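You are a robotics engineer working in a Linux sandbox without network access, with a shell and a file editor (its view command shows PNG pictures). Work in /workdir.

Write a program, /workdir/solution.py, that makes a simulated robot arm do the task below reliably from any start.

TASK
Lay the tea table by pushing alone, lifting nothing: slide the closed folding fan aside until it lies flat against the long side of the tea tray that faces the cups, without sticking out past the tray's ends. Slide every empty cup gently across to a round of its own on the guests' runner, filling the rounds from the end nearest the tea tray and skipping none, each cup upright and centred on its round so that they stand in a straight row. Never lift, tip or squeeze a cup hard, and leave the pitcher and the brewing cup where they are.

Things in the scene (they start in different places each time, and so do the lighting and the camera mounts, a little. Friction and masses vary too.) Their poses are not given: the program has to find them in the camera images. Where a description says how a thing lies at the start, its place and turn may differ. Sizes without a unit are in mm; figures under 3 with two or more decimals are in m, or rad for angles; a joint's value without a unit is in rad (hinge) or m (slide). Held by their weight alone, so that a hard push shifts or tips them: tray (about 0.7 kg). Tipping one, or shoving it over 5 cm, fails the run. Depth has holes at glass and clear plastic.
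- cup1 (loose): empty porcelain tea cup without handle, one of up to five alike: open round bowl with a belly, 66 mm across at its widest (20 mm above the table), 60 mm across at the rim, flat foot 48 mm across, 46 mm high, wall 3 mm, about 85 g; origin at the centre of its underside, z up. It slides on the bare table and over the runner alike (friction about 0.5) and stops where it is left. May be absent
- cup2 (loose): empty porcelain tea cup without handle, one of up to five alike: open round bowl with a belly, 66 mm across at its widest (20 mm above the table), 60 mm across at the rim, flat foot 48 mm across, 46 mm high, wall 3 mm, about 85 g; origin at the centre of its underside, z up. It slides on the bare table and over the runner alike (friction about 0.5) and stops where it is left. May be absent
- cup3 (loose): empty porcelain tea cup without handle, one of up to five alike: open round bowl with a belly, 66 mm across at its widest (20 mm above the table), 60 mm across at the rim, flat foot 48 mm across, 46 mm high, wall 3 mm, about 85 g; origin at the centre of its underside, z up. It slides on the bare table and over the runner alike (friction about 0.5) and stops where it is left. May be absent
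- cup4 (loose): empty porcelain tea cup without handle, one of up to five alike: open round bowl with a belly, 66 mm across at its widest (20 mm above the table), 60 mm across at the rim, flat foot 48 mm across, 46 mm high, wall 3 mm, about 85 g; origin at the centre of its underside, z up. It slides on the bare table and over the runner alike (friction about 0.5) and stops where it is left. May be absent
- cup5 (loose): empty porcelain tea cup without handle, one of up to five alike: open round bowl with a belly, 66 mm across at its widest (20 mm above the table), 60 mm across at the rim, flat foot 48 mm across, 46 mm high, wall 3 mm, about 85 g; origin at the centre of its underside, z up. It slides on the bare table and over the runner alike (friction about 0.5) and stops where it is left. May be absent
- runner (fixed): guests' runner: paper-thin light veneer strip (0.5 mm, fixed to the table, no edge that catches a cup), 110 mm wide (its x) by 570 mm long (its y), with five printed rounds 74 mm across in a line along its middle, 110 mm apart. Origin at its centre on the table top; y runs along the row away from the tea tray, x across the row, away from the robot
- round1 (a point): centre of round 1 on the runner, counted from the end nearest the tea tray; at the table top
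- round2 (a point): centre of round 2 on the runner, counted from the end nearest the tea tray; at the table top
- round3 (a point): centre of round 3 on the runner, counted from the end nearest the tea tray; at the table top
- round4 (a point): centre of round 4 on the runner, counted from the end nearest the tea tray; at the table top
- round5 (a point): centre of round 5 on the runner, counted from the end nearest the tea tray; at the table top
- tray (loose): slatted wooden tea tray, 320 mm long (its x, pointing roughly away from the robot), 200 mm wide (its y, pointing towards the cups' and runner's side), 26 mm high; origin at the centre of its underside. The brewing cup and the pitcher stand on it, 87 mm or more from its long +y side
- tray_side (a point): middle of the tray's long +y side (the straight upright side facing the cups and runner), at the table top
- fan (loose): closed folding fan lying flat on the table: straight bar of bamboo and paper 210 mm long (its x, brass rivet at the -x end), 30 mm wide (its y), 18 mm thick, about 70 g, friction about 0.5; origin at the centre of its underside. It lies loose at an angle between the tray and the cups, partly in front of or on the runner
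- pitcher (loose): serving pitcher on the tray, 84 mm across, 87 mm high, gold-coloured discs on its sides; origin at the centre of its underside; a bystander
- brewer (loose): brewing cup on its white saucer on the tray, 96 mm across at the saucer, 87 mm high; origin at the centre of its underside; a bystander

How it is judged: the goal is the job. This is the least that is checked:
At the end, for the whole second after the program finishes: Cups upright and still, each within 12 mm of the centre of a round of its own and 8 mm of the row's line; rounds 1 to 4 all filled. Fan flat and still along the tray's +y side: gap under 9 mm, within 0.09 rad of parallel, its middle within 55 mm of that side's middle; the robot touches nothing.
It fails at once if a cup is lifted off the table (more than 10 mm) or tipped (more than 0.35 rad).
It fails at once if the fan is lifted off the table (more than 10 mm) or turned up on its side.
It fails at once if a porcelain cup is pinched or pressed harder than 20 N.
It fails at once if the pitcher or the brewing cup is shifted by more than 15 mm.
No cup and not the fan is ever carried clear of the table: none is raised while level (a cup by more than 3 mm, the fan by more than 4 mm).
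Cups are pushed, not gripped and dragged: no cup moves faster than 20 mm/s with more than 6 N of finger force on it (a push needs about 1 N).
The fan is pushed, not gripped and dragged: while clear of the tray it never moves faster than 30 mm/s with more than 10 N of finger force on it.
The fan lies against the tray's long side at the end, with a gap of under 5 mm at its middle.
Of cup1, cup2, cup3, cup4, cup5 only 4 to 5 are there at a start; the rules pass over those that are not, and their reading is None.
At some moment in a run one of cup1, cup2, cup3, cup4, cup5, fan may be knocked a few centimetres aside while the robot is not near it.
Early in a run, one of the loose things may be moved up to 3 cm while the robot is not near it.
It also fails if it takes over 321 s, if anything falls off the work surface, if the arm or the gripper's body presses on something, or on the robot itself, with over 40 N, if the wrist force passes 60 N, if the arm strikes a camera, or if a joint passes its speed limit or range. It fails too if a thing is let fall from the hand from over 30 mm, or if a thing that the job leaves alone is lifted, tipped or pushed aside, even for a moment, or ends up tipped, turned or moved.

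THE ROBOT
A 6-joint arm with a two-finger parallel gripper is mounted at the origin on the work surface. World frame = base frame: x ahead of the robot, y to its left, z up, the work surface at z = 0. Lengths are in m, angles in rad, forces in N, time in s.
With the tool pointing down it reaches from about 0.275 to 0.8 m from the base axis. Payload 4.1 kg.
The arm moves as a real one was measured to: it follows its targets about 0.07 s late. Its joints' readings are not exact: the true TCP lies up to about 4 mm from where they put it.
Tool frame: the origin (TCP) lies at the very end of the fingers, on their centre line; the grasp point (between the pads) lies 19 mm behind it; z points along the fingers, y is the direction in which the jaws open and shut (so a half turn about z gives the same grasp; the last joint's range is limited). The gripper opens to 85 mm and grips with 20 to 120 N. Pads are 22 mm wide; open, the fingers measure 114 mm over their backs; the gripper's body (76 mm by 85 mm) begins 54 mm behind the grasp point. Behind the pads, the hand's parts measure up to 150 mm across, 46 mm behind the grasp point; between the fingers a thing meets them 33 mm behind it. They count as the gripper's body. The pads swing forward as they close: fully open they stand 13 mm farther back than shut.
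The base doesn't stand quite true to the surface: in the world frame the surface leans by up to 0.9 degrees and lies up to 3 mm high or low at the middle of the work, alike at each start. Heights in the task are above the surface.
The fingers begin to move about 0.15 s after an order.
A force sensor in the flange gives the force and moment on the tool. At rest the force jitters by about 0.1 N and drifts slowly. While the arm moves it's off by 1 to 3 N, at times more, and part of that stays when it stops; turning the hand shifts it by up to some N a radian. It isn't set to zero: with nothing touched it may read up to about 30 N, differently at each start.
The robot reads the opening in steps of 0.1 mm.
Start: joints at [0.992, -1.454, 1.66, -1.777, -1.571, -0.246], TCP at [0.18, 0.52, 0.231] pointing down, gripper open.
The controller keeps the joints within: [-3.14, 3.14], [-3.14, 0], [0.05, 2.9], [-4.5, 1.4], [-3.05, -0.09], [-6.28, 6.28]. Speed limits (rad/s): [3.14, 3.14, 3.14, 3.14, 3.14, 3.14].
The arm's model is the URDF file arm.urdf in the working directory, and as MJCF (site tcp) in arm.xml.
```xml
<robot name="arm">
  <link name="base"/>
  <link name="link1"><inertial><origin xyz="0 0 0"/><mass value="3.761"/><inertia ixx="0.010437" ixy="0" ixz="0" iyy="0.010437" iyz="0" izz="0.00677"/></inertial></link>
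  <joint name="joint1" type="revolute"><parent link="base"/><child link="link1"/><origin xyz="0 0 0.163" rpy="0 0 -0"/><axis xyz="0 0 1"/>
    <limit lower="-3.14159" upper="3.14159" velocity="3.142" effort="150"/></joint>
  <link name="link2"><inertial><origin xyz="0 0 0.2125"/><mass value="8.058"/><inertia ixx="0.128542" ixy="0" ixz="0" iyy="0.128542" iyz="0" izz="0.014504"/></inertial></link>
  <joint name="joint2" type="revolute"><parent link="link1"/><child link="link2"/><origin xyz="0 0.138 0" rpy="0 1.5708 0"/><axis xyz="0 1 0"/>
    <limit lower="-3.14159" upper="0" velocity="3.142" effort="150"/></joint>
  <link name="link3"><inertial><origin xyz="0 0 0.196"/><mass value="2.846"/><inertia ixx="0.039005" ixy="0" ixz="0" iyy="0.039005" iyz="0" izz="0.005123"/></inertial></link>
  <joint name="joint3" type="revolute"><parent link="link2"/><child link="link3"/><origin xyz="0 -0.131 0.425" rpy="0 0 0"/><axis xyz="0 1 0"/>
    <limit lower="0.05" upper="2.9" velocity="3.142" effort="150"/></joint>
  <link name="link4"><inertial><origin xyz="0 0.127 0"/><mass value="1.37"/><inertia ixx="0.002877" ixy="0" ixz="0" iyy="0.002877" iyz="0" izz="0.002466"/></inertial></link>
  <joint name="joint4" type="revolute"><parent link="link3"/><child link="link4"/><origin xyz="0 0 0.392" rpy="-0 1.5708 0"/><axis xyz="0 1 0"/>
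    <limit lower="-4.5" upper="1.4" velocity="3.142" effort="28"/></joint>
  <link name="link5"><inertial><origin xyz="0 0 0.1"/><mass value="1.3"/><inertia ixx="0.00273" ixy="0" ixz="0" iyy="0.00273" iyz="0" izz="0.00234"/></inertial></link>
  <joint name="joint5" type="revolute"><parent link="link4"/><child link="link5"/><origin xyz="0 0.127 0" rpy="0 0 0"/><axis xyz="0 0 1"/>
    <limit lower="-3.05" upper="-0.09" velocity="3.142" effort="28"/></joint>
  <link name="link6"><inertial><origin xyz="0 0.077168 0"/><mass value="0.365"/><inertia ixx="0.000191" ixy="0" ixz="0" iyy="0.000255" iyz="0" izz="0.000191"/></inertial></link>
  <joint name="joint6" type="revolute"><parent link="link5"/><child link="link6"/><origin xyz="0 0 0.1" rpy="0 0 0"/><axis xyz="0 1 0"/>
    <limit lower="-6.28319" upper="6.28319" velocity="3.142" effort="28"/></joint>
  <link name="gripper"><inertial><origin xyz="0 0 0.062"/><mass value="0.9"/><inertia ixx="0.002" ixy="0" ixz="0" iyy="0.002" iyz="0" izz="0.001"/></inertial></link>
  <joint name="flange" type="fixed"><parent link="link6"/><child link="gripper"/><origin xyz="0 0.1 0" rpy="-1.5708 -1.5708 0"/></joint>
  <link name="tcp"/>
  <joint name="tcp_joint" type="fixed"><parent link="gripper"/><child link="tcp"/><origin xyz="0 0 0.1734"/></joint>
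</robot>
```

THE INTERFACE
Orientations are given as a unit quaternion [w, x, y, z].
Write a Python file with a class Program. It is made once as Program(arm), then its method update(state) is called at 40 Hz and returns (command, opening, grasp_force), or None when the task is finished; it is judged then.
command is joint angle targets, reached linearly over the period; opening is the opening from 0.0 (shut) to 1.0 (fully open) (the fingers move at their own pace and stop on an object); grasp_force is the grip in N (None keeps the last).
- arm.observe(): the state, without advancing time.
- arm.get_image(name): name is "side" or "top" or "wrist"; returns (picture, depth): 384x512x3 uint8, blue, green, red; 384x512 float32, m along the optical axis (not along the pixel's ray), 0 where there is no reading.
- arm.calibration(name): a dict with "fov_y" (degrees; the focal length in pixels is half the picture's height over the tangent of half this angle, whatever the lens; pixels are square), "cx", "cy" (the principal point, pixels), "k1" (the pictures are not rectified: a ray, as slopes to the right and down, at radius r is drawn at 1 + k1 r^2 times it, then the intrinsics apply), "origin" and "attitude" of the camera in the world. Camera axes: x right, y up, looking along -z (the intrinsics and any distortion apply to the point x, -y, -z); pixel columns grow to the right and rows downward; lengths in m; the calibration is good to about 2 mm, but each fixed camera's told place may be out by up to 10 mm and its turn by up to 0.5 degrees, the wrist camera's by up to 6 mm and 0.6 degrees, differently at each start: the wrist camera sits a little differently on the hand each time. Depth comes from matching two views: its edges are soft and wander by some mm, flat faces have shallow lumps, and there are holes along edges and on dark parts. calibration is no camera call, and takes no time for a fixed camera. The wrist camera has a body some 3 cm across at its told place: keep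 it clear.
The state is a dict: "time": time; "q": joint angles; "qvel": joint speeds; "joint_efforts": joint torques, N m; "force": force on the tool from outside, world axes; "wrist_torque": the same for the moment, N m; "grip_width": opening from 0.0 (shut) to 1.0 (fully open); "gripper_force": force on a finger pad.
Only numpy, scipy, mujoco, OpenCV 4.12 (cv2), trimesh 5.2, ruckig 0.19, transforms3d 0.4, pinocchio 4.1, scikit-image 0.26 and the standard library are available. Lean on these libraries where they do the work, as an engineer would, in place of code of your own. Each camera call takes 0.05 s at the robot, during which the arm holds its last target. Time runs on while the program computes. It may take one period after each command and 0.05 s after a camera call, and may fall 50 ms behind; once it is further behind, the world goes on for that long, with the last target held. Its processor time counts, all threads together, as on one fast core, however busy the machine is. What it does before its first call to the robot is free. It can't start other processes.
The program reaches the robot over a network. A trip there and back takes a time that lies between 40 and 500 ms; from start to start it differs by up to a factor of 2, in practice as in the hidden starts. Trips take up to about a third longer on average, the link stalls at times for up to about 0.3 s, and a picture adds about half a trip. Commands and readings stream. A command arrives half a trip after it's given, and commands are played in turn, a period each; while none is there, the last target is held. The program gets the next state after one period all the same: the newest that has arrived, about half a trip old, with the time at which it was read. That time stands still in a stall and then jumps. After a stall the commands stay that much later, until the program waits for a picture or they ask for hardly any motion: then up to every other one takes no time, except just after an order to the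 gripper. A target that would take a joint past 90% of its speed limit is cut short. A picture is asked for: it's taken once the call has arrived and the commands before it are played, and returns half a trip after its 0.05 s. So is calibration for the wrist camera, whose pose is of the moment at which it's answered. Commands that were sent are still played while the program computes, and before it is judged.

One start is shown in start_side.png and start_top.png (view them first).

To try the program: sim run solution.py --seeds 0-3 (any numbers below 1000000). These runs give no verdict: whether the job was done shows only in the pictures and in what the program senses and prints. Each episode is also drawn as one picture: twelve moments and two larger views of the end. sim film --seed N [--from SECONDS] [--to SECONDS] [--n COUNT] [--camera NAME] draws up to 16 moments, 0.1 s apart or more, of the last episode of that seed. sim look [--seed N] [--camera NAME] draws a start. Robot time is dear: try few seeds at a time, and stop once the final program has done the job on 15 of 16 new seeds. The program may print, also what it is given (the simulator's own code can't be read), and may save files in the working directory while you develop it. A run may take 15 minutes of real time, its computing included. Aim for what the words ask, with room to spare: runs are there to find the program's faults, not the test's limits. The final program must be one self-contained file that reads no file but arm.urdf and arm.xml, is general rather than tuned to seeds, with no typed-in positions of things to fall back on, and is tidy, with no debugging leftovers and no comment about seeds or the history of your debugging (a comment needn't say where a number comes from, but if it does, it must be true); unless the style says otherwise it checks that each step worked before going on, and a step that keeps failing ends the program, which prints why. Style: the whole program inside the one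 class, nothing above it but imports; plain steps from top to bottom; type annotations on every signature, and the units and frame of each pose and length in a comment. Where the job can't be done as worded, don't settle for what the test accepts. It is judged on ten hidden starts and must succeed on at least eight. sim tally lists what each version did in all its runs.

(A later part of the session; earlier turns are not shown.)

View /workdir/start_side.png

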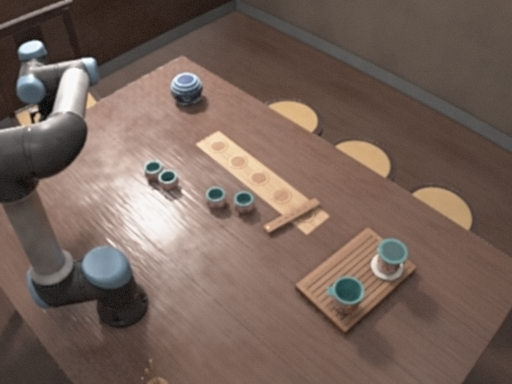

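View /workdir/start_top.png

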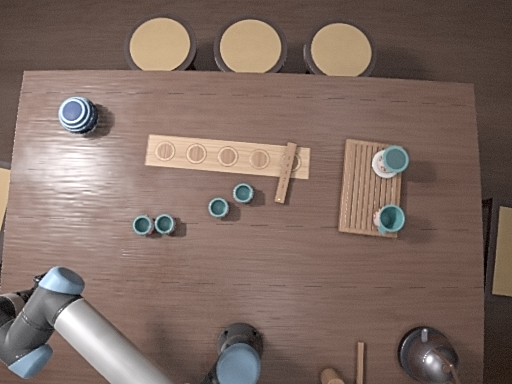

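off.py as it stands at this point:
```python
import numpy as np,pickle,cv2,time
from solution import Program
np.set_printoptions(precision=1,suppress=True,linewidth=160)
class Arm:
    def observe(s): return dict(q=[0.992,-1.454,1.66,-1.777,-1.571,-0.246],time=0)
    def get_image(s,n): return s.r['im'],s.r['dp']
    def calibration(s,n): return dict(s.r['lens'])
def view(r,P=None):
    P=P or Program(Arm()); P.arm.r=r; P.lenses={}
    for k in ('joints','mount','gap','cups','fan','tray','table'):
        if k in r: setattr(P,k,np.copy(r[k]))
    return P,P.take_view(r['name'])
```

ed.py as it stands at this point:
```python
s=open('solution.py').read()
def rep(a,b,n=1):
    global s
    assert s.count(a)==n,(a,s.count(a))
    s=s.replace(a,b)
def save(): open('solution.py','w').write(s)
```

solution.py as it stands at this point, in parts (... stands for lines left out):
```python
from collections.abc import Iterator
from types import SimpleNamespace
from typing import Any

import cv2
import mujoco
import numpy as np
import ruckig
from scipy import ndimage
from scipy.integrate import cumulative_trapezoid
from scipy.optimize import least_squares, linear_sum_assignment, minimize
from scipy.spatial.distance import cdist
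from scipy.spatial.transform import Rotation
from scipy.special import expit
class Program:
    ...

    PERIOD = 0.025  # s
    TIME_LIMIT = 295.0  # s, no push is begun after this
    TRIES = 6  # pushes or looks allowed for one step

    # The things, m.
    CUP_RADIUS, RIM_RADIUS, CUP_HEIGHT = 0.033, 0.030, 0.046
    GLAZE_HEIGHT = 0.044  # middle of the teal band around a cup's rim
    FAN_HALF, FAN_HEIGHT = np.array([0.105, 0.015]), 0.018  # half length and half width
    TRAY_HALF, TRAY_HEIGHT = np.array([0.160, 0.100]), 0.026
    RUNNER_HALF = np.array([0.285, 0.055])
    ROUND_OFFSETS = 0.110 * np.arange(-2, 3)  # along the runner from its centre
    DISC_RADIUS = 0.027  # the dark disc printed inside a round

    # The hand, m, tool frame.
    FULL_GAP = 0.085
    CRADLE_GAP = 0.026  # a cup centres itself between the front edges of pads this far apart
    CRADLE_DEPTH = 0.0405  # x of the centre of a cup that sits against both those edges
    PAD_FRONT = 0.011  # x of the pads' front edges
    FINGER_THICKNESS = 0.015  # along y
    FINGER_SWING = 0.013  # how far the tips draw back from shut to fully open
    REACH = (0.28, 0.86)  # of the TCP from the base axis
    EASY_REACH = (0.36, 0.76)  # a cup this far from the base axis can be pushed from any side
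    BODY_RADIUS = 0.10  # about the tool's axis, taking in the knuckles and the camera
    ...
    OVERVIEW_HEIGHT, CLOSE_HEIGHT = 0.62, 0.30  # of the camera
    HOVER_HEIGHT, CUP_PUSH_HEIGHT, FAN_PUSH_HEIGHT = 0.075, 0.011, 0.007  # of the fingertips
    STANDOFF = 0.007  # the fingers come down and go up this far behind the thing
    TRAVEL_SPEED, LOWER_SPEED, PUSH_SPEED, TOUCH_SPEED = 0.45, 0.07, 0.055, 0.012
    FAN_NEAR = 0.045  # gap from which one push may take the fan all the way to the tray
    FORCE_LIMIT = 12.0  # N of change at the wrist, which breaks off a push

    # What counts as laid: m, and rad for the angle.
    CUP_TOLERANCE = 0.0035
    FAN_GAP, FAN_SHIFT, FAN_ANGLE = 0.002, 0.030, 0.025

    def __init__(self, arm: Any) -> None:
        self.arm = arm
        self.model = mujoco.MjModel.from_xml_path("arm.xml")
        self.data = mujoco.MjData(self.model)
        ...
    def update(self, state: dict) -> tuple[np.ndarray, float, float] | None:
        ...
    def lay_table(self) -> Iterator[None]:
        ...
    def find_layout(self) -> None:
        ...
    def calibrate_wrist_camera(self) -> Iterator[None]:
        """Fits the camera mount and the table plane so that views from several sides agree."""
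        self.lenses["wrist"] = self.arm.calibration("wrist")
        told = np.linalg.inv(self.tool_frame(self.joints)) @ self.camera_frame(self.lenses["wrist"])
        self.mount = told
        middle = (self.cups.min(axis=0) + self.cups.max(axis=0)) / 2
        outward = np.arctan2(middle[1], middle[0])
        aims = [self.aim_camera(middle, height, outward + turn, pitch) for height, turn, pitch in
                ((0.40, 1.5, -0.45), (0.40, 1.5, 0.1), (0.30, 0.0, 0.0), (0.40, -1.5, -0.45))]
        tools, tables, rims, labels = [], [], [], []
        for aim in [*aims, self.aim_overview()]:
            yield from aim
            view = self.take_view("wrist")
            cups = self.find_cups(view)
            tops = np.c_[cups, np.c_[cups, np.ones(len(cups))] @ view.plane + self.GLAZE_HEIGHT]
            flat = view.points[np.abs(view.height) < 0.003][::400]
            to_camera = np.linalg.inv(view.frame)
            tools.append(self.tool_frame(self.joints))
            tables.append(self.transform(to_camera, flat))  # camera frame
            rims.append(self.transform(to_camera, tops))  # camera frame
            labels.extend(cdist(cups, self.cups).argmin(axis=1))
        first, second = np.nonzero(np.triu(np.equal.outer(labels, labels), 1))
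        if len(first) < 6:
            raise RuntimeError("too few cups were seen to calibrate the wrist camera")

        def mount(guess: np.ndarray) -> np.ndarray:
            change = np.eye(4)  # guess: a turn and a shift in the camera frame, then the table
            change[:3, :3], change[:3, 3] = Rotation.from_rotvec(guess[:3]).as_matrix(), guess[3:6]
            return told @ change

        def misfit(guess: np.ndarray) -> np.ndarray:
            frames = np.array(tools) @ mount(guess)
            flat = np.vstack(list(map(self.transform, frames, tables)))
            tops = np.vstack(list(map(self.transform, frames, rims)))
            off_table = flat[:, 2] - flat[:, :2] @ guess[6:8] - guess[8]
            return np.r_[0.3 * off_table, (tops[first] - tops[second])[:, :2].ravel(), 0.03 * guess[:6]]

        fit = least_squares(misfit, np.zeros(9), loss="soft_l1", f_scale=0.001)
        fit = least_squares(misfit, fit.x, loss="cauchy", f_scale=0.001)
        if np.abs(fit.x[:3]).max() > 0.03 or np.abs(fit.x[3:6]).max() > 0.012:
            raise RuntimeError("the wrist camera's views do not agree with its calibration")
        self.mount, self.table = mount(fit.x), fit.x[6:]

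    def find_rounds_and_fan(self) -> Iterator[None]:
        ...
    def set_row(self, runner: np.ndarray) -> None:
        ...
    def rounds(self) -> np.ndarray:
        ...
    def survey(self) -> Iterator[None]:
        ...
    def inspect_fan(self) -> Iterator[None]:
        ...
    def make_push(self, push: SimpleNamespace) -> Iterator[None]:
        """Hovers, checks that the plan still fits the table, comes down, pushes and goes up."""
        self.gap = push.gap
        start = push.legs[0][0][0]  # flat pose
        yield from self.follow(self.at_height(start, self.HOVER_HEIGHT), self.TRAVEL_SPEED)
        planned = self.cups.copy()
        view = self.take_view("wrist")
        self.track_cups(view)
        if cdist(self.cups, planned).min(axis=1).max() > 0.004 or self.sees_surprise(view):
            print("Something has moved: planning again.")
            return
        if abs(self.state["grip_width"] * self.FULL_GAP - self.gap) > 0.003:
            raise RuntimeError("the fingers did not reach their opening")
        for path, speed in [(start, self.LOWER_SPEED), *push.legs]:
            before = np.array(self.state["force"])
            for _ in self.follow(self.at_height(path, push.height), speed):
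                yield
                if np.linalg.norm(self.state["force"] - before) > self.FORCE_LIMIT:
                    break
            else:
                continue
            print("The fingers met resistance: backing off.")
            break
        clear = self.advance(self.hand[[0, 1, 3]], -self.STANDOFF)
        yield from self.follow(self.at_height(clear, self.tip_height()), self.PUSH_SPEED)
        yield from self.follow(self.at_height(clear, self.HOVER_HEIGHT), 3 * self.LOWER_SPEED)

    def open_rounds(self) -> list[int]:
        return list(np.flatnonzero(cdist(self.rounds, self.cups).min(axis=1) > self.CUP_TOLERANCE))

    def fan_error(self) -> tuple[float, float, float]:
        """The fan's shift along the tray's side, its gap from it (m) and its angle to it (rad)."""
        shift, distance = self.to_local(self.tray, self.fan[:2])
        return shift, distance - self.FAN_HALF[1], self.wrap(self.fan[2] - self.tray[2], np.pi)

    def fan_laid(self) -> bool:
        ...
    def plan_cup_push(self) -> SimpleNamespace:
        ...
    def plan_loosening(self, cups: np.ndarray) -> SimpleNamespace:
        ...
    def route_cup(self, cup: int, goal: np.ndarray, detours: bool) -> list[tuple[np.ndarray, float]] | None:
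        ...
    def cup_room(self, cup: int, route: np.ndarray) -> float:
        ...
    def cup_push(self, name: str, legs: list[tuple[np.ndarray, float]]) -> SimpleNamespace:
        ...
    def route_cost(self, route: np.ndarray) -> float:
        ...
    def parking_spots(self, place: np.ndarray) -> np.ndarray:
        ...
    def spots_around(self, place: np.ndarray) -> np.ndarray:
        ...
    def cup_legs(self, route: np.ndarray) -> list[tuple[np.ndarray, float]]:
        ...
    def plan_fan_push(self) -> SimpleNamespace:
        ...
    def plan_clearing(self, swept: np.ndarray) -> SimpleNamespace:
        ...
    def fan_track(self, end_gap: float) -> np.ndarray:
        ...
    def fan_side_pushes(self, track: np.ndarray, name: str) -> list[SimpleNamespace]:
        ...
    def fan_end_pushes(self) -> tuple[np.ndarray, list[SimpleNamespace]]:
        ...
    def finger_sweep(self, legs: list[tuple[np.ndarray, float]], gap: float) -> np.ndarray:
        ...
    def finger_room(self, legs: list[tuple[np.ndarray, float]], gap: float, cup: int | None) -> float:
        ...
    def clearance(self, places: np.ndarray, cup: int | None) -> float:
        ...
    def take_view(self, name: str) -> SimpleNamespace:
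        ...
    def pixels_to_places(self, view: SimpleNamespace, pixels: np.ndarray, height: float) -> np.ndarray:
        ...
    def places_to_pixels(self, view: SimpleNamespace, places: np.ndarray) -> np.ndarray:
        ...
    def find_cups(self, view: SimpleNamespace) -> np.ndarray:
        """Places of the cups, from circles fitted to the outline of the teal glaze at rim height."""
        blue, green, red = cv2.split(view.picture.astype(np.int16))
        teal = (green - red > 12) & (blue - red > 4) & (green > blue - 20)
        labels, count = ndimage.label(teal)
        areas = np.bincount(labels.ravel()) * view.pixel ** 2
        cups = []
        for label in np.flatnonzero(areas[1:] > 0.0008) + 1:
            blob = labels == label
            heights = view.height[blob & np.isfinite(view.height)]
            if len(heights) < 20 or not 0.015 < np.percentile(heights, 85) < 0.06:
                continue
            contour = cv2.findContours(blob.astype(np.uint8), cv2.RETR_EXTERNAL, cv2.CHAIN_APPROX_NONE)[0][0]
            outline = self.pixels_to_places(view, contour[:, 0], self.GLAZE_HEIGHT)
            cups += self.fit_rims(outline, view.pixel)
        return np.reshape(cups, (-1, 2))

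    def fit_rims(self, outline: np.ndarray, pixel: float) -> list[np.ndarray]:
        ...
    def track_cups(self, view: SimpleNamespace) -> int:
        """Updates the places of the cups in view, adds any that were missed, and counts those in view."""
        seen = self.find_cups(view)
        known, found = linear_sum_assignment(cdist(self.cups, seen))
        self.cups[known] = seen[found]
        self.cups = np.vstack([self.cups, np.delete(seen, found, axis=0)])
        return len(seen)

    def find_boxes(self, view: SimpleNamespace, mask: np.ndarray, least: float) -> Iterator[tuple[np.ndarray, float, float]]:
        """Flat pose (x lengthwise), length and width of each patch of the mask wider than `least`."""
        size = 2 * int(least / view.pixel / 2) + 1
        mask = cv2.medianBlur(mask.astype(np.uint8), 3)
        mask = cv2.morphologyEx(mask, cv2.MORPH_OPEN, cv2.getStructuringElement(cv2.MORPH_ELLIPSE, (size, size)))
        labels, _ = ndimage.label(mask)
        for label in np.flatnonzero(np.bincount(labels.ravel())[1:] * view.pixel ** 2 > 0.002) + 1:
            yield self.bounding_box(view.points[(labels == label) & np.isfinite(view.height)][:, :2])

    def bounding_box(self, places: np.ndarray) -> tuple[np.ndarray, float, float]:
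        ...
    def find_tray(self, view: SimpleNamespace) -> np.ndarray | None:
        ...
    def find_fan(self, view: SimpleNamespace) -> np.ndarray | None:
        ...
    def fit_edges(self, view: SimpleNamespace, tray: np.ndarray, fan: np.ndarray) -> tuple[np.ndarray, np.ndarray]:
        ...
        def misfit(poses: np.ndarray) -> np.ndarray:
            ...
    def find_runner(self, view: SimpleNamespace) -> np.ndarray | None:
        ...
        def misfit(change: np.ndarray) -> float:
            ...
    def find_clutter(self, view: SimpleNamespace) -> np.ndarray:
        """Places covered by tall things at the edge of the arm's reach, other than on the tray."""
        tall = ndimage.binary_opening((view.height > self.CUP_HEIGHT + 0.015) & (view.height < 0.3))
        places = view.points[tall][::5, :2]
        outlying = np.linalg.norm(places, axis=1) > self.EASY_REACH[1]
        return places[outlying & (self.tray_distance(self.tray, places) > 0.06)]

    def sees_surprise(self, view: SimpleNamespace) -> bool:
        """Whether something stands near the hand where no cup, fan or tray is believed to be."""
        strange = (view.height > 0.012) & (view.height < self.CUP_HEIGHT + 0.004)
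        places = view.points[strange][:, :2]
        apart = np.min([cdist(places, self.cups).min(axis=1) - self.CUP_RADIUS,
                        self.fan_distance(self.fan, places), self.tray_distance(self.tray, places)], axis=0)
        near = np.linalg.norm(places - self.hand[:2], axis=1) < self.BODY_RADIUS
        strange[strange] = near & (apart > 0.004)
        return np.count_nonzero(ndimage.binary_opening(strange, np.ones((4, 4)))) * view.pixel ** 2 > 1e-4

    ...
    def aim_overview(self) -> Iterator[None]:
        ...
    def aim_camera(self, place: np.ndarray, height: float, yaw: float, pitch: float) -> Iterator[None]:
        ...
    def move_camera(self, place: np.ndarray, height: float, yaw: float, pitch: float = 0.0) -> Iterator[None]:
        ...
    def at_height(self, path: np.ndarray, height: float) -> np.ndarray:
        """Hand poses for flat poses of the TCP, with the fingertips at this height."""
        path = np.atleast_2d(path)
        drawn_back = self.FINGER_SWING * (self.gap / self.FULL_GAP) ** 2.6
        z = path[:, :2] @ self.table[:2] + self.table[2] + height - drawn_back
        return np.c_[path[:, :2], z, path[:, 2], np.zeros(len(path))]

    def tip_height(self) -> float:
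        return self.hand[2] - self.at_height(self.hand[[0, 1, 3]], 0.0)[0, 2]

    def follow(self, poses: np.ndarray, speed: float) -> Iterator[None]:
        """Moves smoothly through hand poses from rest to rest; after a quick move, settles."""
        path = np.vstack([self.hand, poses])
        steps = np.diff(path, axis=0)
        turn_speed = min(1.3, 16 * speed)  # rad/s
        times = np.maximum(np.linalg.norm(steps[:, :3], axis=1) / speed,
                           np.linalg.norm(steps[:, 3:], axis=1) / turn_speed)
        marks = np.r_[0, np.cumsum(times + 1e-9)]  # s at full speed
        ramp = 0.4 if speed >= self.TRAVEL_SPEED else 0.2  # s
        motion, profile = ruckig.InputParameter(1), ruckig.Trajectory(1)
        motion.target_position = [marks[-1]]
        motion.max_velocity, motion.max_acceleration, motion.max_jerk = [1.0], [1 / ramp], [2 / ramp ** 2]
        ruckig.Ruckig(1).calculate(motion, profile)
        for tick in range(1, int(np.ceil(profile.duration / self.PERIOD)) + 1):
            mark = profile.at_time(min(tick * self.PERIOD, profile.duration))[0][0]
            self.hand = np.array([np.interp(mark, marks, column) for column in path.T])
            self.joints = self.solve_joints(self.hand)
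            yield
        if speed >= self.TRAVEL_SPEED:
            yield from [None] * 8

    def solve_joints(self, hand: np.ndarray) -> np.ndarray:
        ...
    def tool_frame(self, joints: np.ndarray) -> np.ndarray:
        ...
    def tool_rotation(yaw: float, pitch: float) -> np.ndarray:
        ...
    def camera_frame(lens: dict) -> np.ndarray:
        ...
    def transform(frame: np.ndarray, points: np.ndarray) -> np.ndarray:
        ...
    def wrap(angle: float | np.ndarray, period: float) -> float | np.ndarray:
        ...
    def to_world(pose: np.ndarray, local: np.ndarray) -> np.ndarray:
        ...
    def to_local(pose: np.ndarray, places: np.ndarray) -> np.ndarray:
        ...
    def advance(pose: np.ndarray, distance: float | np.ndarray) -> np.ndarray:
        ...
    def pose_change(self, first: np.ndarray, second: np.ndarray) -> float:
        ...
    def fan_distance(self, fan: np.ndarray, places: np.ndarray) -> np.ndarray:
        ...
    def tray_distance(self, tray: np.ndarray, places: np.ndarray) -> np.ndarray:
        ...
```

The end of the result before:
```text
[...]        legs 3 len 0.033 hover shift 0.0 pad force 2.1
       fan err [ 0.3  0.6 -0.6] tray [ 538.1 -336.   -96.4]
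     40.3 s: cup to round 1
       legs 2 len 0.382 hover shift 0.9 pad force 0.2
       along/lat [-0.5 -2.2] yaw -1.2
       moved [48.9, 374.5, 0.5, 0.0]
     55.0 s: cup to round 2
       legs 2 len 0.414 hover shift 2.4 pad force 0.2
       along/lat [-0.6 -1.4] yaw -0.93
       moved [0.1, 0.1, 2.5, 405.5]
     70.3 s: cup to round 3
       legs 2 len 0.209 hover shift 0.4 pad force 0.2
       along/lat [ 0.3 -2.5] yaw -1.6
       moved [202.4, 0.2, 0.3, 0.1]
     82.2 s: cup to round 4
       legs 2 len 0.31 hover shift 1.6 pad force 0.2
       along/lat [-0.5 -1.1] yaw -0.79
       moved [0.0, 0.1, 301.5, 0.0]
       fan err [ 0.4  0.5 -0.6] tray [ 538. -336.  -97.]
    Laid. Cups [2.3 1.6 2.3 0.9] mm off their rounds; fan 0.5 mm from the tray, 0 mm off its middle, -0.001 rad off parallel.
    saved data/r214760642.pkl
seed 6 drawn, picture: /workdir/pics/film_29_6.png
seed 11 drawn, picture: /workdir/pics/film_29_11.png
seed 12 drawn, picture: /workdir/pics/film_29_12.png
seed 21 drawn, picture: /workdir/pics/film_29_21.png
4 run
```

```bash
cd /workdir; cat > t6.py <<'E'
from off import *
import glob,solution
from scipy.spatial.distance import cdist
ls=solution.least_squares;cost=[0]
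def spy(*a,**k):
    r=ls(*a,**k);cost[0]=r.cost;return r
solution.least_squares=spy
for f in sorted(glob.glob('data/r214[47]*.pkl')):
  R,L=pickle.load(open(f,'rb'));W=[r for r in R if r['name']=='wrist']
  for gh in (.044,.046,.047):
    Program.GLAZE_HEIGHT=gh
    P,_=view(W[0]);it=iter(W[:5])
    def aim(*a):
        r=next(it);P.arm.r=r;P.joints=r['joints'];yield
    P.aim_camera=P.aim_overview=aim
    P.arm.r=W[0];list(P.calibrate_wrist_camera())
    m=P.mount;out=[];prev=None
    for r in W[5:]:
        Q,v=view(dict(r,mount=m));c=Q.find_cups(v)
        if v.frame[2,3]>.5:prev=c
        elif len(c):
            d=cdist(c,prev);out+=[x for x in d.min(1) if x<.006]
    print(f[-10:-4],gh,'z %.1f cost %.1f  close-vs-overview mean %.2f max %.2f'%(1e3*P.table@(.55,0,1),cost[0]*1e6,np.mean(out)*1e3,np.max(out)*1e3))
E
python t6.py
```

View /workdir/pics/film_29_12.png

```text
Traceback (most recent call last):
  File "/workdir/t6.py", line 16, in <module>
    P.arm.r=W[0];list(P.calibrate_wrist_camera())
                 ~~~~^^^^^^^^^^^^^^^^^^^^^^^^^^^^
  File "/workdir/solution.py", line 159, in calibrate_wrist_camera
    raise RuntimeError("too few cups were seen to calibrate the wrist camera")
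RuntimeError: too few cups were seen to calibrate the wrist camera
```

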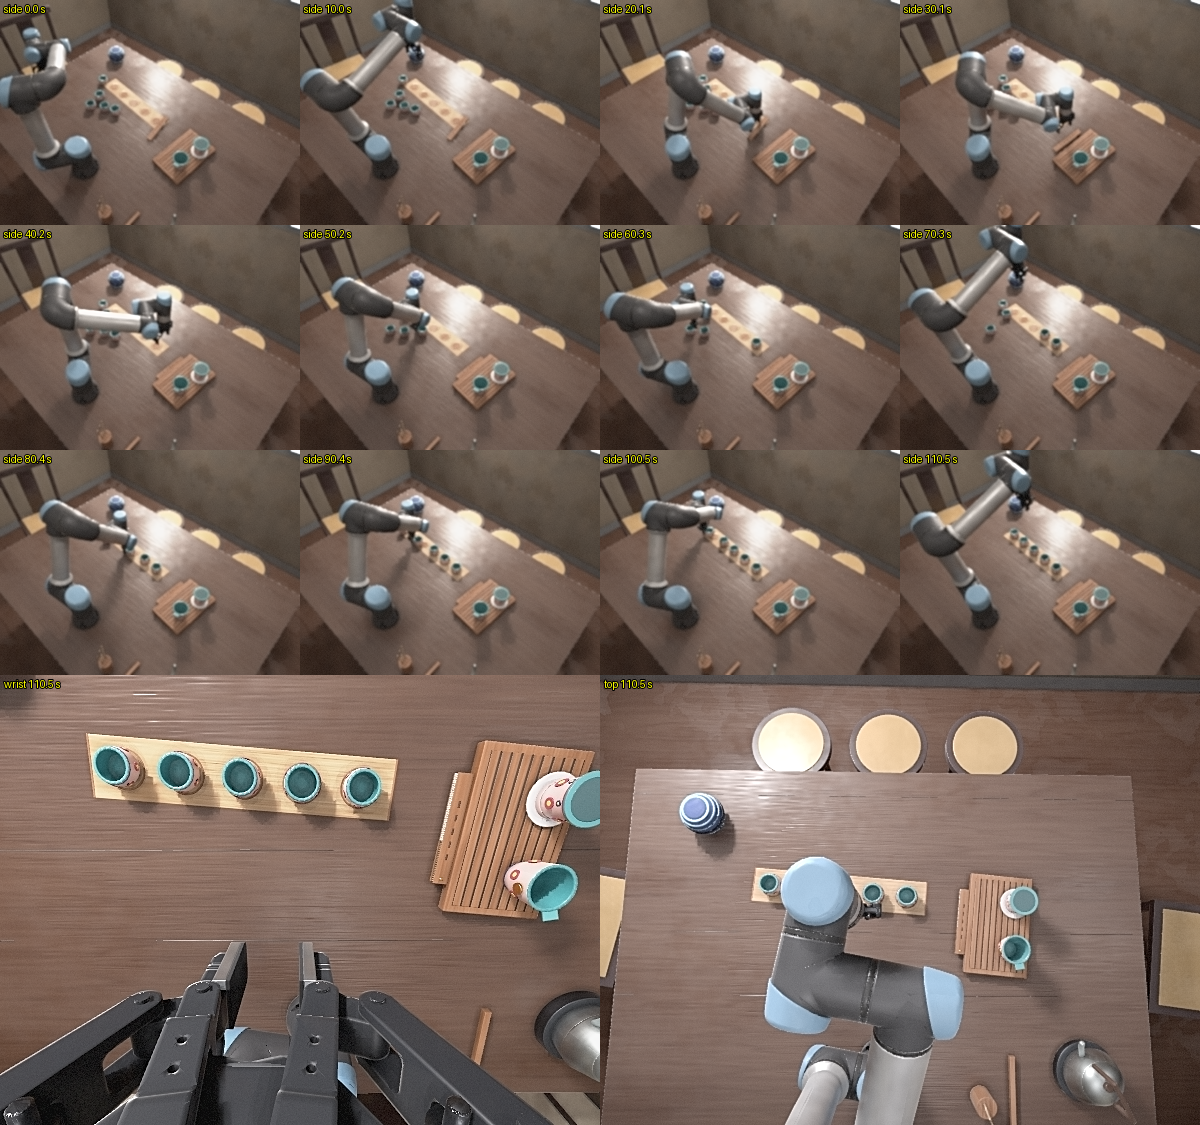

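```bash
cd /workdir; sed -i "s/P.arm.r=W\[0\];list/P.arm.r=W[0];P.joints=R[0]['joints'];list/" t6.py; python t6.py
```

```text
466669 0.044 z 5.7 cost 68.9  close-vs-overview mean 1.04 max 2.12
466669 0.046 z 3.4 cost 70.2  close-vs-overview mean 1.26 max 2.14
466669 0.047 z 2.3 cost 71.8  close-vs-overview mean 1.64 max 2.64
481979 0.044 z 5.2 cost 74.9  close-vs-overview mean 1.21 max 1.52
481979 0.046 z 2.9 cost 74.8  close-vs-overview mean 0.89 max 1.66
481979 0.047 z 1.8 cost 75.5  close-vs-overview mean 0.98 max 2.04
492051 0.044 z 5.4 cost 68.5  close-vs-overview mean 1.25 max 1.73
492051 0.046 z 3.2 cost 68.7  close-vs-overview mean 0.81 max 2.26
492051 0.047 z 2.0 cost 69.8  close-vs-overview mean 1.02 max 2.92
757902 0.044 z 4.8 cost 72.9  close-vs-overview mean 1.16 max 2.08
757902 0.046 z 2.3 cost 68.6  close-vs-overview mean 1.16 max 1.53
757902 0.047 z 1.0 cost 68.5  close-vs-overview mean 1.44 max 1.75
760642 0.044 z 5.1 cost 62.9  close-vs-overview mean 1.29 max 2.67
760642 0.046 z 2.4 cost 62.5  close-vs-overview mean 1.32 max 2.02
760642 0.047 z 1.1 cost 65.4  close-vs-overview mean 1.46 max 2.80
766313 0.044 z 5.4 cost 67.0  close-vs-overview mean 1.32 max 2.57
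766313 0.046 z 2.9 cost 61.0  close-vs-overview mean 0.93 max 2.34
766313 0.047 z 1.6 cost 60.4  close-vs-overview mean 0.94 max 2.37
766686 0.044 z 5.6 cost 66.4  close-vs-overview mean 0.66 max 1.14
766686 0.046 z 3.0 cost 64.8  close-vs-overview mean 1.18 max 2.78
766686 0.047 z 1.6 cost 66.8  close-vs-overview mean 1.61 max 3.66
```

```bash
cd /workdir; python - <<'E'
from ed import *
import ed
rep("    GLAZE_HEIGHT = 0.044  # middle of the teal band around a cup's rim\n","")
rep("self.GLAZE_HEIGHT","self.CUP_HEIGHT",2)
rep(".max() > 0.004 or self.sees",".max() > 0.005 or self.sees")
rep("CUP_TOLERANCE = 0.0035","CUP_TOLERANCE = 0.004")
rep("import Iterator","import Generator, Iterator")
s=ed.s
a=s.index("        for path, speed in [(start, self.LOWER_SPEED)"); b=s.index("    def open_rounds(")
s=s[:a]+'''        if (yield from self.feel_along(start, push.height, self.LOWER_SPEED)):
            for path, speed in push.legs:
                if not (yield from self.feel_along(path, push.height, speed)):
                    break
            clear = self.advance(self.hand[[0, 1, 3]], -self.STANDOFF)
            yield from self.follow(self.at_height(clear, push.height), self.PUSH_SPEED)
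        yield from self.follow(self.at_height(self.hand[[0, 1, 3]], self.HOVER_HEIGHT), 3 * self.LOWER_SPEED)

'''+s[b:]
a=s.index("    def tip_height("); b=s.index("    def follow(")
s=s[:a]+'''    def feel_along(self, path: np.ndarray, height: float, speed: float) -> Generator[None, None, bool]:
        """Follows flat poses with the fingertips at this height; False if resistance stopped it."""
        before = np.array(self.state["force"])
        for _ in self.follow(self.at_height(path, height), speed):
            yield
            if np.linalg.norm(self.state["force"] - before) > self.FORCE_LIMIT:
                print("The fingers met resistance: backing off.")
                return False
        return True

'''+s[b:]
ed.s=s
rep("""    def find_boxes(self, view: SimpleNamespace, mask: np.ndarray, least: float) -> Iterator[tuple[np.ndarray, float, float]]:""","""    def find_boxes(self, view: SimpleNamespace, mask: np.ndarray,
                   least: float) -> Iterator[tuple[np.ndarray, float, float]]:""")
rep("""        if len(heights) < 20""","""        if len(heights) < 20""") if False else None
rep("labels, count = ndimage.label(teal)","labels, _ = ndimage.label(teal)")
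rep("    def open_rounds(self) -> list[int]:\n","    def open_rounds(self) -> list[int]:\n        \"\"\"Indices of the rounds that still lack a centred cup.\"\"\"\n")
save()
E
sed -n 1,400p solution.py; awk 'length>120' solution.py; sim film --seed 12 --from 44 --to 55 --n 12 --camera wrist
```

```text
from collections.abc import Generator, Iterator
from types import SimpleNamespace
from typing import Any

import cv2
import mujoco
import numpy as np
import ruckig
from scipy import ndimage
from scipy.integrate import cumulative_trapezoid
from scipy.optimize import least_squares, linear_sum_assignment, minimize
from scipy.spatial.distance import cdist
from scipy.spatial.transform import Rotation
from scipy.special import expit


class Program:
    """Lays the tea table by pushing with the front of the fingers, which never close on anything.

    Lengths are in m, angles in rad, forces in N, times in s. Places are (x, y) in the world (base)
    frame and heights are above the table, unless a comment says otherwise.
    A flat pose is (x, y, yaw) in the world frame. The tray's is that of the middle of its +y side.
    A hand pose is (x, y, z, yaw, pitch) of the TCP in the world frame. Yaw is the heading of the
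    tool's x axis, along which it pushes; at pitch 0 the fingers point straight down.
    """

    PERIOD = 0.025  # s
    TIME_LIMIT = 295.0  # s, no push is begun after this
    TRIES = 6  # pushes or looks allowed for one step

    # The things, m.
    CUP_RADIUS, RIM_RADIUS, CUP_HEIGHT = 0.033, 0.030, 0.046
    FAN_HALF, FAN_HEIGHT = np.array([0.105, 0.015]), 0.018  # half length and half width
    TRAY_HALF, TRAY_HEIGHT = np.array([0.160, 0.100]), 0.026
    RUNNER_HALF = np.array([0.285, 0.055])
    ROUND_OFFSETS = 0.110 * np.arange(-2, 3)  # along the runner from its centre
    DISC_RADIUS = 0.027  # the dark disc printed inside a round

    # The hand, m, tool frame.
    FULL_GAP = 0.085
    CRADLE_GAP = 0.026  # a cup centres itself between the front edges of pads this far apart
    CRADLE_DEPTH = 0.0405  # x of the centre of a cup that sits against both those edges
    PAD_FRONT = 0.011  # x of the pads' front edges
    FINGER_THICKNESS = 0.015  # along y
    FINGER_SWING = 0.013  # how far the tips draw back from shut to fully open
    REACH = (0.28, 0.86)  # of the TCP from the base axis
    EASY_REACH = (0.36, 0.76)  # a cup this far from the base axis can be pushed from any side
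    BODY_RADIUS = 0.10  # about the tool's axis, taking in the knuckles and the camera

    # Pushing: lengths in m, speeds in m/s.
    OVERVIEW_HEIGHT, CLOSE_HEIGHT = 0.62, 0.30  # of the camera
    HOVER_HEIGHT, CUP_PUSH_HEIGHT, FAN_PUSH_HEIGHT = 0.075, 0.011, 0.007  # of the fingertips
    STANDOFF = 0.007  # the fingers come down and go up this far behind the thing
    TRAVEL_SPEED, LOWER_SPEED, PUSH_SPEED, TOUCH_SPEED = 0.45, 0.07, 0.055, 0.012
    FAN_NEAR = 0.045  # gap from which one push may take the fan all the way to the tray
    FORCE_LIMIT = 12.0  # N of change at the wrist, which breaks off a push

    # What counts as laid: m, and rad for the angle.
    CUP_TOLERANCE = 0.004
    FAN_GAP, FAN_SHIFT, FAN_ANGLE = 0.002, 0.030, 0.025

    def __init__(self, arm: Any) -> None:
        self.arm = arm
        self.model = mujoco.MjModel.from_xml_path("arm.xml")
        self.data = mujoco.MjData(self.model)
        self.state = arm.observe()
        self.joints = np.array(self.state["q"], float)  # rad, the latest targets
        tool = self.tool_frame(self.joints)
        self.hand = np.array([*tool[:3, 3], np.arctan2(tool[1, 0], tool[0, 0]), 0.0])  # hand pose
        self.gap = self.FULL_GAP  # m between the pads
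        self.table = np.zeros(3)  # the table top, world frame: z = table . (x, y, 1)
        self.mount = np.eye(4)  # the wrist camera's frame in the tool frame
        self.lenses: dict[str, dict] = {}
        self.cups = np.zeros((0, 2))  # places
        self.row = np.zeros((5, 2))  # places of the rounds, from the tray's end
        self.clutter = np.zeros((0, 2))  # places covered by tall things that are no part of the job
        self.fan = self.tray = np.zeros(3)  # flat poses
        self.script = self.lay_table()

    def update(self, state: dict) -> tuple[np.ndarray, float, float] | None:
        self.state = state
        try:
            next(self.script)
        except StopIteration:
            return None
        except RuntimeError as reason:
            print(f"Stopped: {reason}.")
            return None
        return self.joints, self.gap / self.FULL_GAP, 20.0

    # ------------------------------------------------------------------ the job

    def lay_table(self) -> Iterator[None]:
        """Makes one push at a time, the fan's first, and looks at the whole table after each."""
        self.find_layout()
        yield from self.calibrate_wrist_camera()
        yield from self.find_rounds_and_fan()
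        tries: dict[str, int] = {}
        fan_done = False
        while True:
            yield from self.survey()
            if not (fan_done and self.fan_laid() and self.open_rounds()):
                yield from self.inspect_fan()
            fan_done = self.fan_laid()
            if fan_done and not self.open_rounds():
                yield from self.survey()
                if self.fan_laid() and not self.open_rounds():
                    break
                continue
            push = self.plan_cup_push() if fan_done else self.plan_fan_push()
            tries[push.name] = tries.get(push.name, 0) + 1
            if tries[push.name] > self.TRIES:
                raise RuntimeError(f"'{push.name}' is still not done after {self.TRIES} tries")
            if self.state["time"] > self.TIME_LIMIT:
                raise RuntimeError(f"no time is left for '{push.name}'")
            print(f"{self.state['time']:5.1f} s: {push.name}")
            yield from self.make_push(push)
        shift, gap, angle = self.fan_error()
        misses = 1000 * cdist(self.rounds, self.cups).min(axis=1)
        print(f"Laid. Cups {misses.round(1)} mm off their rounds; fan {1000 * gap:.1f} mm from the "
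              f"tray, {1000 * shift:.0f} mm off its middle, {angle:.3f} rad off parallel.")

    def find_layout(self) -> None:
        """Finds the things roughly with the top camera, to know where to point the wrist camera."""
        for _ in range(self.TRIES):
            view = self.take_view("top")
            cups, tray, runner = self.find_cups(view), self.find_tray(view), self.find_runner(view)
            if len(cups) >= 3 and tray is not None and runner is not None:
                self.cups, self.tray = cups, tray
                self.set_row(runner)
                self.clutter = self.find_clutter(view)
                return
        raise RuntimeError("the top camera does not show the cups, the tray and the runner")

    def calibrate_wrist_camera(self) -> Iterator[None]:
        """Fits the camera mount and the table plane so that views from several sides agree."""
        self.lenses["wrist"] = self.arm.calibration("wrist")
        told = np.linalg.inv(self.tool_frame(self.joints)) @ self.camera_frame(self.lenses["wrist"])
        self.mount = told
        middle = (self.cups.min(axis=0) + self.cups.max(axis=0)) / 2
        outward = np.arctan2(middle[1], middle[0])
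        aims = [self.aim_camera(middle, height, outward + turn, pitch) for height, turn, pitch in
                ((0.40, 1.5, -0.45), (0.40, 1.5, 0.1), (0.30, 0.0, 0.0), (0.40, -1.5, -0.45))]
        tools, tables, rims, labels = [], [], [], []
        for aim in [*aims, self.aim_overview()]:
            yield from aim
            view = self.take_view("wrist")
            cups = self.find_cups(view)
            tops = np.c_[cups, np.c_[cups, np.ones(len(cups))] @ view.plane + self.CUP_HEIGHT]
            flat = view.points[np.abs(view.height) < 0.003][::400]
            to_camera = np.linalg.inv(view.frame)
            tools.append(self.tool_frame(self.joints))
            tables.append(self.transform(to_camera, flat))  # camera frame
            rims.append(self.transform(to_camera, tops))  # camera frame
            labels.extend(cdist(cups, self.cups).argmin(axis=1))
        first, second = np.nonzero(np.triu(np.equal.outer(labels, labels), 1))
        if len(first) < 6:
            raise RuntimeError("too few cups were seen to calibrate the wrist camera")

        def mount(guess: np.ndarray) -> np.ndarray:
            change = np.eye(4)  # guess: a turn and a shift in the camera frame, then the table
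            change[:3, :3], change[:3, 3] = Rotation.from_rotvec(guess[:3]).as_matrix(), guess[3:6]
            return told @ change

        def misfit(guess: np.ndarray) -> np.ndarray:
            frames = np.array(tools) @ mount(guess)
            flat = np.vstack(list(map(self.transform, frames, tables)))
            tops = np.vstack(list(map(self.transform, frames, rims)))
            off_table = flat[:, 2] - flat[:, :2] @ guess[6:8] - guess[8]
            return np.r_[0.3 * off_table, (tops[first] - tops[second])[:, :2].ravel(), 0.03 * guess[:6]]

        fit = least_squares(misfit, np.zeros(9), loss="soft_l1", f_scale=0.001)
        fit = least_squares(misfit, fit.x, loss="cauchy", f_scale=0.001)
        if np.abs(fit.x[:3]).max() > 0.03 or np.abs(fit.x[3:6]).max() > 0.012:
            raise RuntimeError("the wrist camera's views do not agree with its calibration")
        self.mount, self.table = mount(fit.x), fit.x[6:]

    def find_rounds_and_fan(self) -> Iterator[None]:
        for _ in range(self.TRIES):
            yield from self.aim_overview()
            view = self.take_view("wrist")
            self.track_cups(view)
            runner, fan = self.find_runner(view), self.find_fan(view)
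            if runner is not None and fan is not None:
                self.set_row(runner)
                self.fan = fan
                return
        raise RuntimeError("the wrist camera does not show the runner and the fan")

    def set_row(self, runner: np.ndarray) -> None:
        """runner: flat pose with its x along the row."""
        rounds = self.to_world(runner, np.c_[self.ROUND_OFFSETS, np.zeros(5)])
        self.row = rounds[np.argsort(np.linalg.norm(rounds - self.tray[:2], axis=1))]

    @property
    def rounds(self) -> np.ndarray:
        """Places of the rounds to fill."""
        return self.row[:len(self.cups)]

    def survey(self) -> Iterator[None]:
        """Measures every cup from above, and notices if the fan or the tray has moved."""
        for _ in range(self.TRIES):
            yield from self.aim_overview()
            view = self.take_view("wrist")
            if self.track_cups(view) == len(self.cups) and len(self.cups) in (4, 5):
                fan, tray = self.find_fan(view), self.find_tray(view)
                if fan is not None and self.pose_change(fan, self.fan) > 0.010:
                    self.fan = fan
                if tray is not None and self.pose_change(tray, self.tray) > 0.010:
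                    self.tray = tray
                return
        raise RuntimeError("the wrist camera does not show all the cups")

    def inspect_fan(self) -> Iterator[None]:
        """Measures the tray's side and the fan, each from straight above."""
        for _ in range(self.TRIES):
            yield from self.move_camera(self.tray[:2], self.CLOSE_HEIGHT, self.tray[2] - np.pi / 2)
            view = self.take_view("wrist")
            tray, fan = self.find_tray(view), self.find_fan(view)
            if tray is None:
                yield from self.survey()
                continue
            if fan is not None and self.to_local(tray, fan[:2])[1] < self.FAN_NEAR + self.FAN_HALF[1]:
                self.tray, self.fan = self.fit_edges(view, tray, fan)
                return
            self.tray = self.fit_edges(view, tray, self.fan)[0]
            yield from self.move_camera(self.fan[:2], self.CLOSE_HEIGHT, self.fan[2] - np.pi / 2)
            view = self.take_view("wrist")
            fan = self.find_fan(view)
            if fan is not None:
                self.fan = self.fit_edges(view, self.tray, fan)[1]
                return
            yield from self.survey()
        raise RuntimeError("the wrist camera does not show the fan and the tray's side")

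    def make_push(self, push: SimpleNamespace) -> Iterator[None]:
        """Hovers, checks that the plan still fits the table, comes down, pushes and goes up."""
        self.gap = push.gap
        start = push.legs[0][0][0]  # flat pose
        yield from self.follow(self.at_height(start, self.HOVER_HEIGHT), self.TRAVEL_SPEED)
        planned = self.cups.copy()
        view = self.take_view("wrist")
        self.track_cups(view)
        if cdist(self.cups, planned).min(axis=1).max() > 0.005 or self.sees_surprise(view):
            print("Something has moved: planning again.")
            return
        if abs(self.state["grip_width"] * self.FULL_GAP - self.gap) > 0.003:
            raise RuntimeError("the fingers did not reach their opening")
        if (yield from self.feel_along(start, push.height, self.LOWER_SPEED)):
            for path, speed in push.legs:
                if not (yield from self.feel_along(path, push.height, speed)):
                    break
            clear = self.advance(self.hand[[0, 1, 3]], -self.STANDOFF)
            yield from self.follow(self.at_height(clear, push.height), self.PUSH_SPEED)
        yield from self.follow(self.at_height(self.hand[[0, 1, 3]], self.HOVER_HEIGHT), 3 * self.LOWER_SPEED)

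    def open_rounds(self) -> list[int]:
        """Indices of the rounds that still lack a centred cup."""
        return list(np.flatnonzero(cdist(self.rounds, self.cups).min(axis=1) > self.CUP_TOLERANCE))

    def fan_error(self) -> tuple[float, float, float]:
        """The fan's shift along the tray's side, its gap from it (m) and its angle to it (rad)."""
        shift, distance = self.to_local(self.tray, self.fan[:2])
        return shift, distance - self.FAN_HALF[1], self.wrap(self.fan[2] - self.tray[2], np.pi)

    def fan_laid(self) -> bool:
        shift, gap, angle = self.fan_error()
        return abs(shift) < self.FAN_SHIFT and gap < self.FAN_GAP and abs(angle) < self.FAN_ANGLE

    # ------------------------------------------------------------------ planning
    # A push has a name, a gap between the pads, a fingertip height and legs.
    # A leg is (flat poses of the TCP, speed).

    def plan_cup_push(self) -> SimpleNamespace:
        """Serves the first open round that a cup can be brought to, or else loosens a huddle."""
        distance = cdist(self.rounds, self.cups)
        on_round = distance < self.CUP_RADIUS
        chosen = linear_sum_assignment(distance ** 2 - on_round)[1]
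        spare = np.flatnonzero(~on_round.any(axis=0))
        for index in self.open_rounds():
            others = [cup for cup in spare[np.argsort(distance[index, spare])] if cup != chosen[index]]
            for cup in [chosen[index], *others]:
                legs = self.route_cup(cup, self.rounds[index], detours=True)
                if legs is not None:
                    return self.cup_push(f"cup to round {index + 1}", legs)
        return self.plan_loosening(chosen[self.open_rounds()])

    def plan_loosening(self, cups: np.ndarray) -> SimpleNamespace:
        """The short straight push that gains one of these cups most room and brushes others least."""
        best, best_gain = None, -np.inf
        for cup in cups:
            start = self.cups[cup]
            for spot in self.parking_spots(start):
                route = np.array([start, spot])
                gain = min(self.clearance(spot, cup), 0.08) - self.clearance(start, cup)
                gain += 3 * min(self.cup_room(cup, route), 0.0) - 0.2 * self.route_cost(route)
                if gain > best_gain:
                    legs = self.cup_legs(route)
                    if self.finger_room(legs, self.CRADLE_GAP, cup) > 0.003:
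                        best, best_gain = legs, gain
        if best is None:
            raise RuntimeError("there is no room to push any cup")
        return self.cup_push("cup away from its neighbours", best)

    def route_cup(self, cup: int, goal: np.ndarray, detours: bool) -> list[tuple[np.ndarray, float]] | None:
        """The legs of the shortest roomy push to the goal: straight, or else with one corner."""
        start = self.cups[cup]
        if self.clearance(goal, cup) < self.CUP_RADIUS + 0.005:
            return None
        routes = [np.array([start, goal])]
        if detours:
            routes += [np.array([start, corner, goal]) for corner in self.spots_around(start)]
        best, best_cost = None, np.inf
        for route in sorted(routes, key=self.route_cost):
            if self.route_cost(route) > best_cost:
                break
            room = self.cup_room(cup, route)
            if room > 0.004:
                legs = self.cup_legs(route)
                room = min(room, self.finger_room(legs, self.CRADLE_GAP, cup))
                cost = self.route_cost(route) + 30 * max(0.0, 0.010 - room)
                if room > 0.004 and cost < best_cost:
                    best, best_cost = legs, cost
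        return best

    def cup_room(self, cup: int, route: np.ndarray) -> float:
        """The cup's least clearance on a route, not counting what it starts beside and only leaves."""
        least = self.clearance(np.linspace(route[:-1], route[1:], 40).reshape(-1, 2), cup)
        return np.inf if least > self.clearance(route[0], cup) - 0.0003 else least - self.CUP_RADIUS

    def cup_push(self, name: str, legs: list[tuple[np.ndarray, float]]) -> SimpleNamespace:
        return SimpleNamespace(name=name, gap=self.CRADLE_GAP, height=self.CUP_PUSH_HEIGHT, legs=legs)

    def route_cost(self, route: np.ndarray) -> float:
        """The route's length, with a corner and its turn counted as extra metres."""
        steps = np.diff(route, axis=0)
        turns = self.wrap(np.diff(np.arctan2(steps[:, 1], steps[:, 0])), 2 * np.pi)
        return np.linalg.norm(steps, axis=1).sum() + np.sum(0.08 + 0.05 * np.abs(turns))

    def parking_spots(self, place: np.ndarray) -> np.ndarray:
        """Places around a place, nearest first, where a cup is easy to get at again."""
        spots = self.spots_around(place)
        reach = np.linalg.norm(spots, axis=1)
        easy = (reach > self.EASY_REACH[0]) & (reach < self.EASY_REACH[1])
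        return spots[easy & (self.tray_distance(self.tray, spots) > 0.10)]

    def spots_around(self, place: np.ndarray) -> np.ndarray:
        """Places on rings around a place, nearest first."""
        turns = np.linspace(0, 2 * np.pi, 48, endpoint=False)
        ring = np.c_[np.cos(turns), np.sin(turns)]
        return np.vstack([place + radius * ring for radius in (0.03, 0.06, 0.11, 0.18, 0.27, 0.38)])

    def cup_legs(self, route: np.ndarray) -> list[tuple[np.ndarray, float]]:
        """Follows the cup's route from behind; at a corner the hand lets go and circles the cup."""
        behind = self.CRADLE_DEPTH
        steps = np.diff(route, axis=0)
        yaws = np.unwrap(np.arctan2(steps[:, 1], steps[:, 0]))
        yaws -= 2 * np.pi * np.round(yaws.mean() / (2 * np.pi))
        legs = []
        for index, yaw in enumerate(yaws):
            start, end = np.r_[route[index], yaw], np.r_[route[index + 1], yaw]
            standoff = self.STANDOFF
            if index:
                standoff = 0.003
                arc = np.linspace(np.r_[route[index], yaws[index - 1]], start, 20)
                legs.append((self.advance(arc, -behind - standoff), self.PUSH_SPEED))
            touched = self.advance(start, min(0.003, np.linalg.norm(steps[index])) - behind)
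            legs.append((np.array([self.advance(start, -behind - standoff), touched]), self.TOUCH_SPEED))
            legs.append((np.linspace(touched, self.advance(end, -behind), 40), self.PUSH_SPEED))
        return legs

    def plan_fan_push(self) -> SimpleNamespace:
        """The fan's next push, or the push of a cup that stands in its way."""
        shift, gap, angle = self.fan_error()
        if gap > self.FAN_NEAR:  # stop short, so that the last push rests on a fresh look
            track = self.fan_track(0.025)
            options = self.fan_side_pushes(track, "fan towards the tray")
        elif abs(shift) > self.FAN_SHIFT and abs(angle) < 0.15:
            track, options = self.fan_end_pushes()
        else:
            track = self.fan_track(0.0)
            options = self.fan_side_pushes(track, "fan against the tray")
        body = np.stack(np.meshgrid(np.linspace(-1, 1, 15), (-1, 1)), axis=-1).reshape(-1, 2)
        swept = self.to_world(track[:, None], body * self.FAN_HALF).reshape(-1, 2)
        apart = cdist(self.cups, swept)
        at_start = apart[:, :len(body)].min(axis=1)
        if np.all(apart.min(axis=1) >= np.minimum(at_start, self.CUP_RADIUS + 0.004)):
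            for margin in (0.010, 0.004):
                for push in options:
                    if self.finger_room(push.legs, push.gap, None) > margin:
                        return push
        swept = np.vstack([swept, self.finger_sweep(options[0].legs, options[0].gap)])
        return self.plan_clearing(swept)

    def plan_clearing(self, swept: np.ndarray) -> SimpleNamespace:
        """A push that takes a cup away from the places that the fan and the fingers must pass."""
        distance = cdist(self.cups, swept).min(axis=1)
        blockers = np.flatnonzero(distance < self.CUP_RADIUS + 0.006)
        if not len(blockers):
            raise RuntimeError("the fan is out of reach")
picture: /workdir/pics/part_0_12.png
```

View /workdir/pics/part_0_12.png

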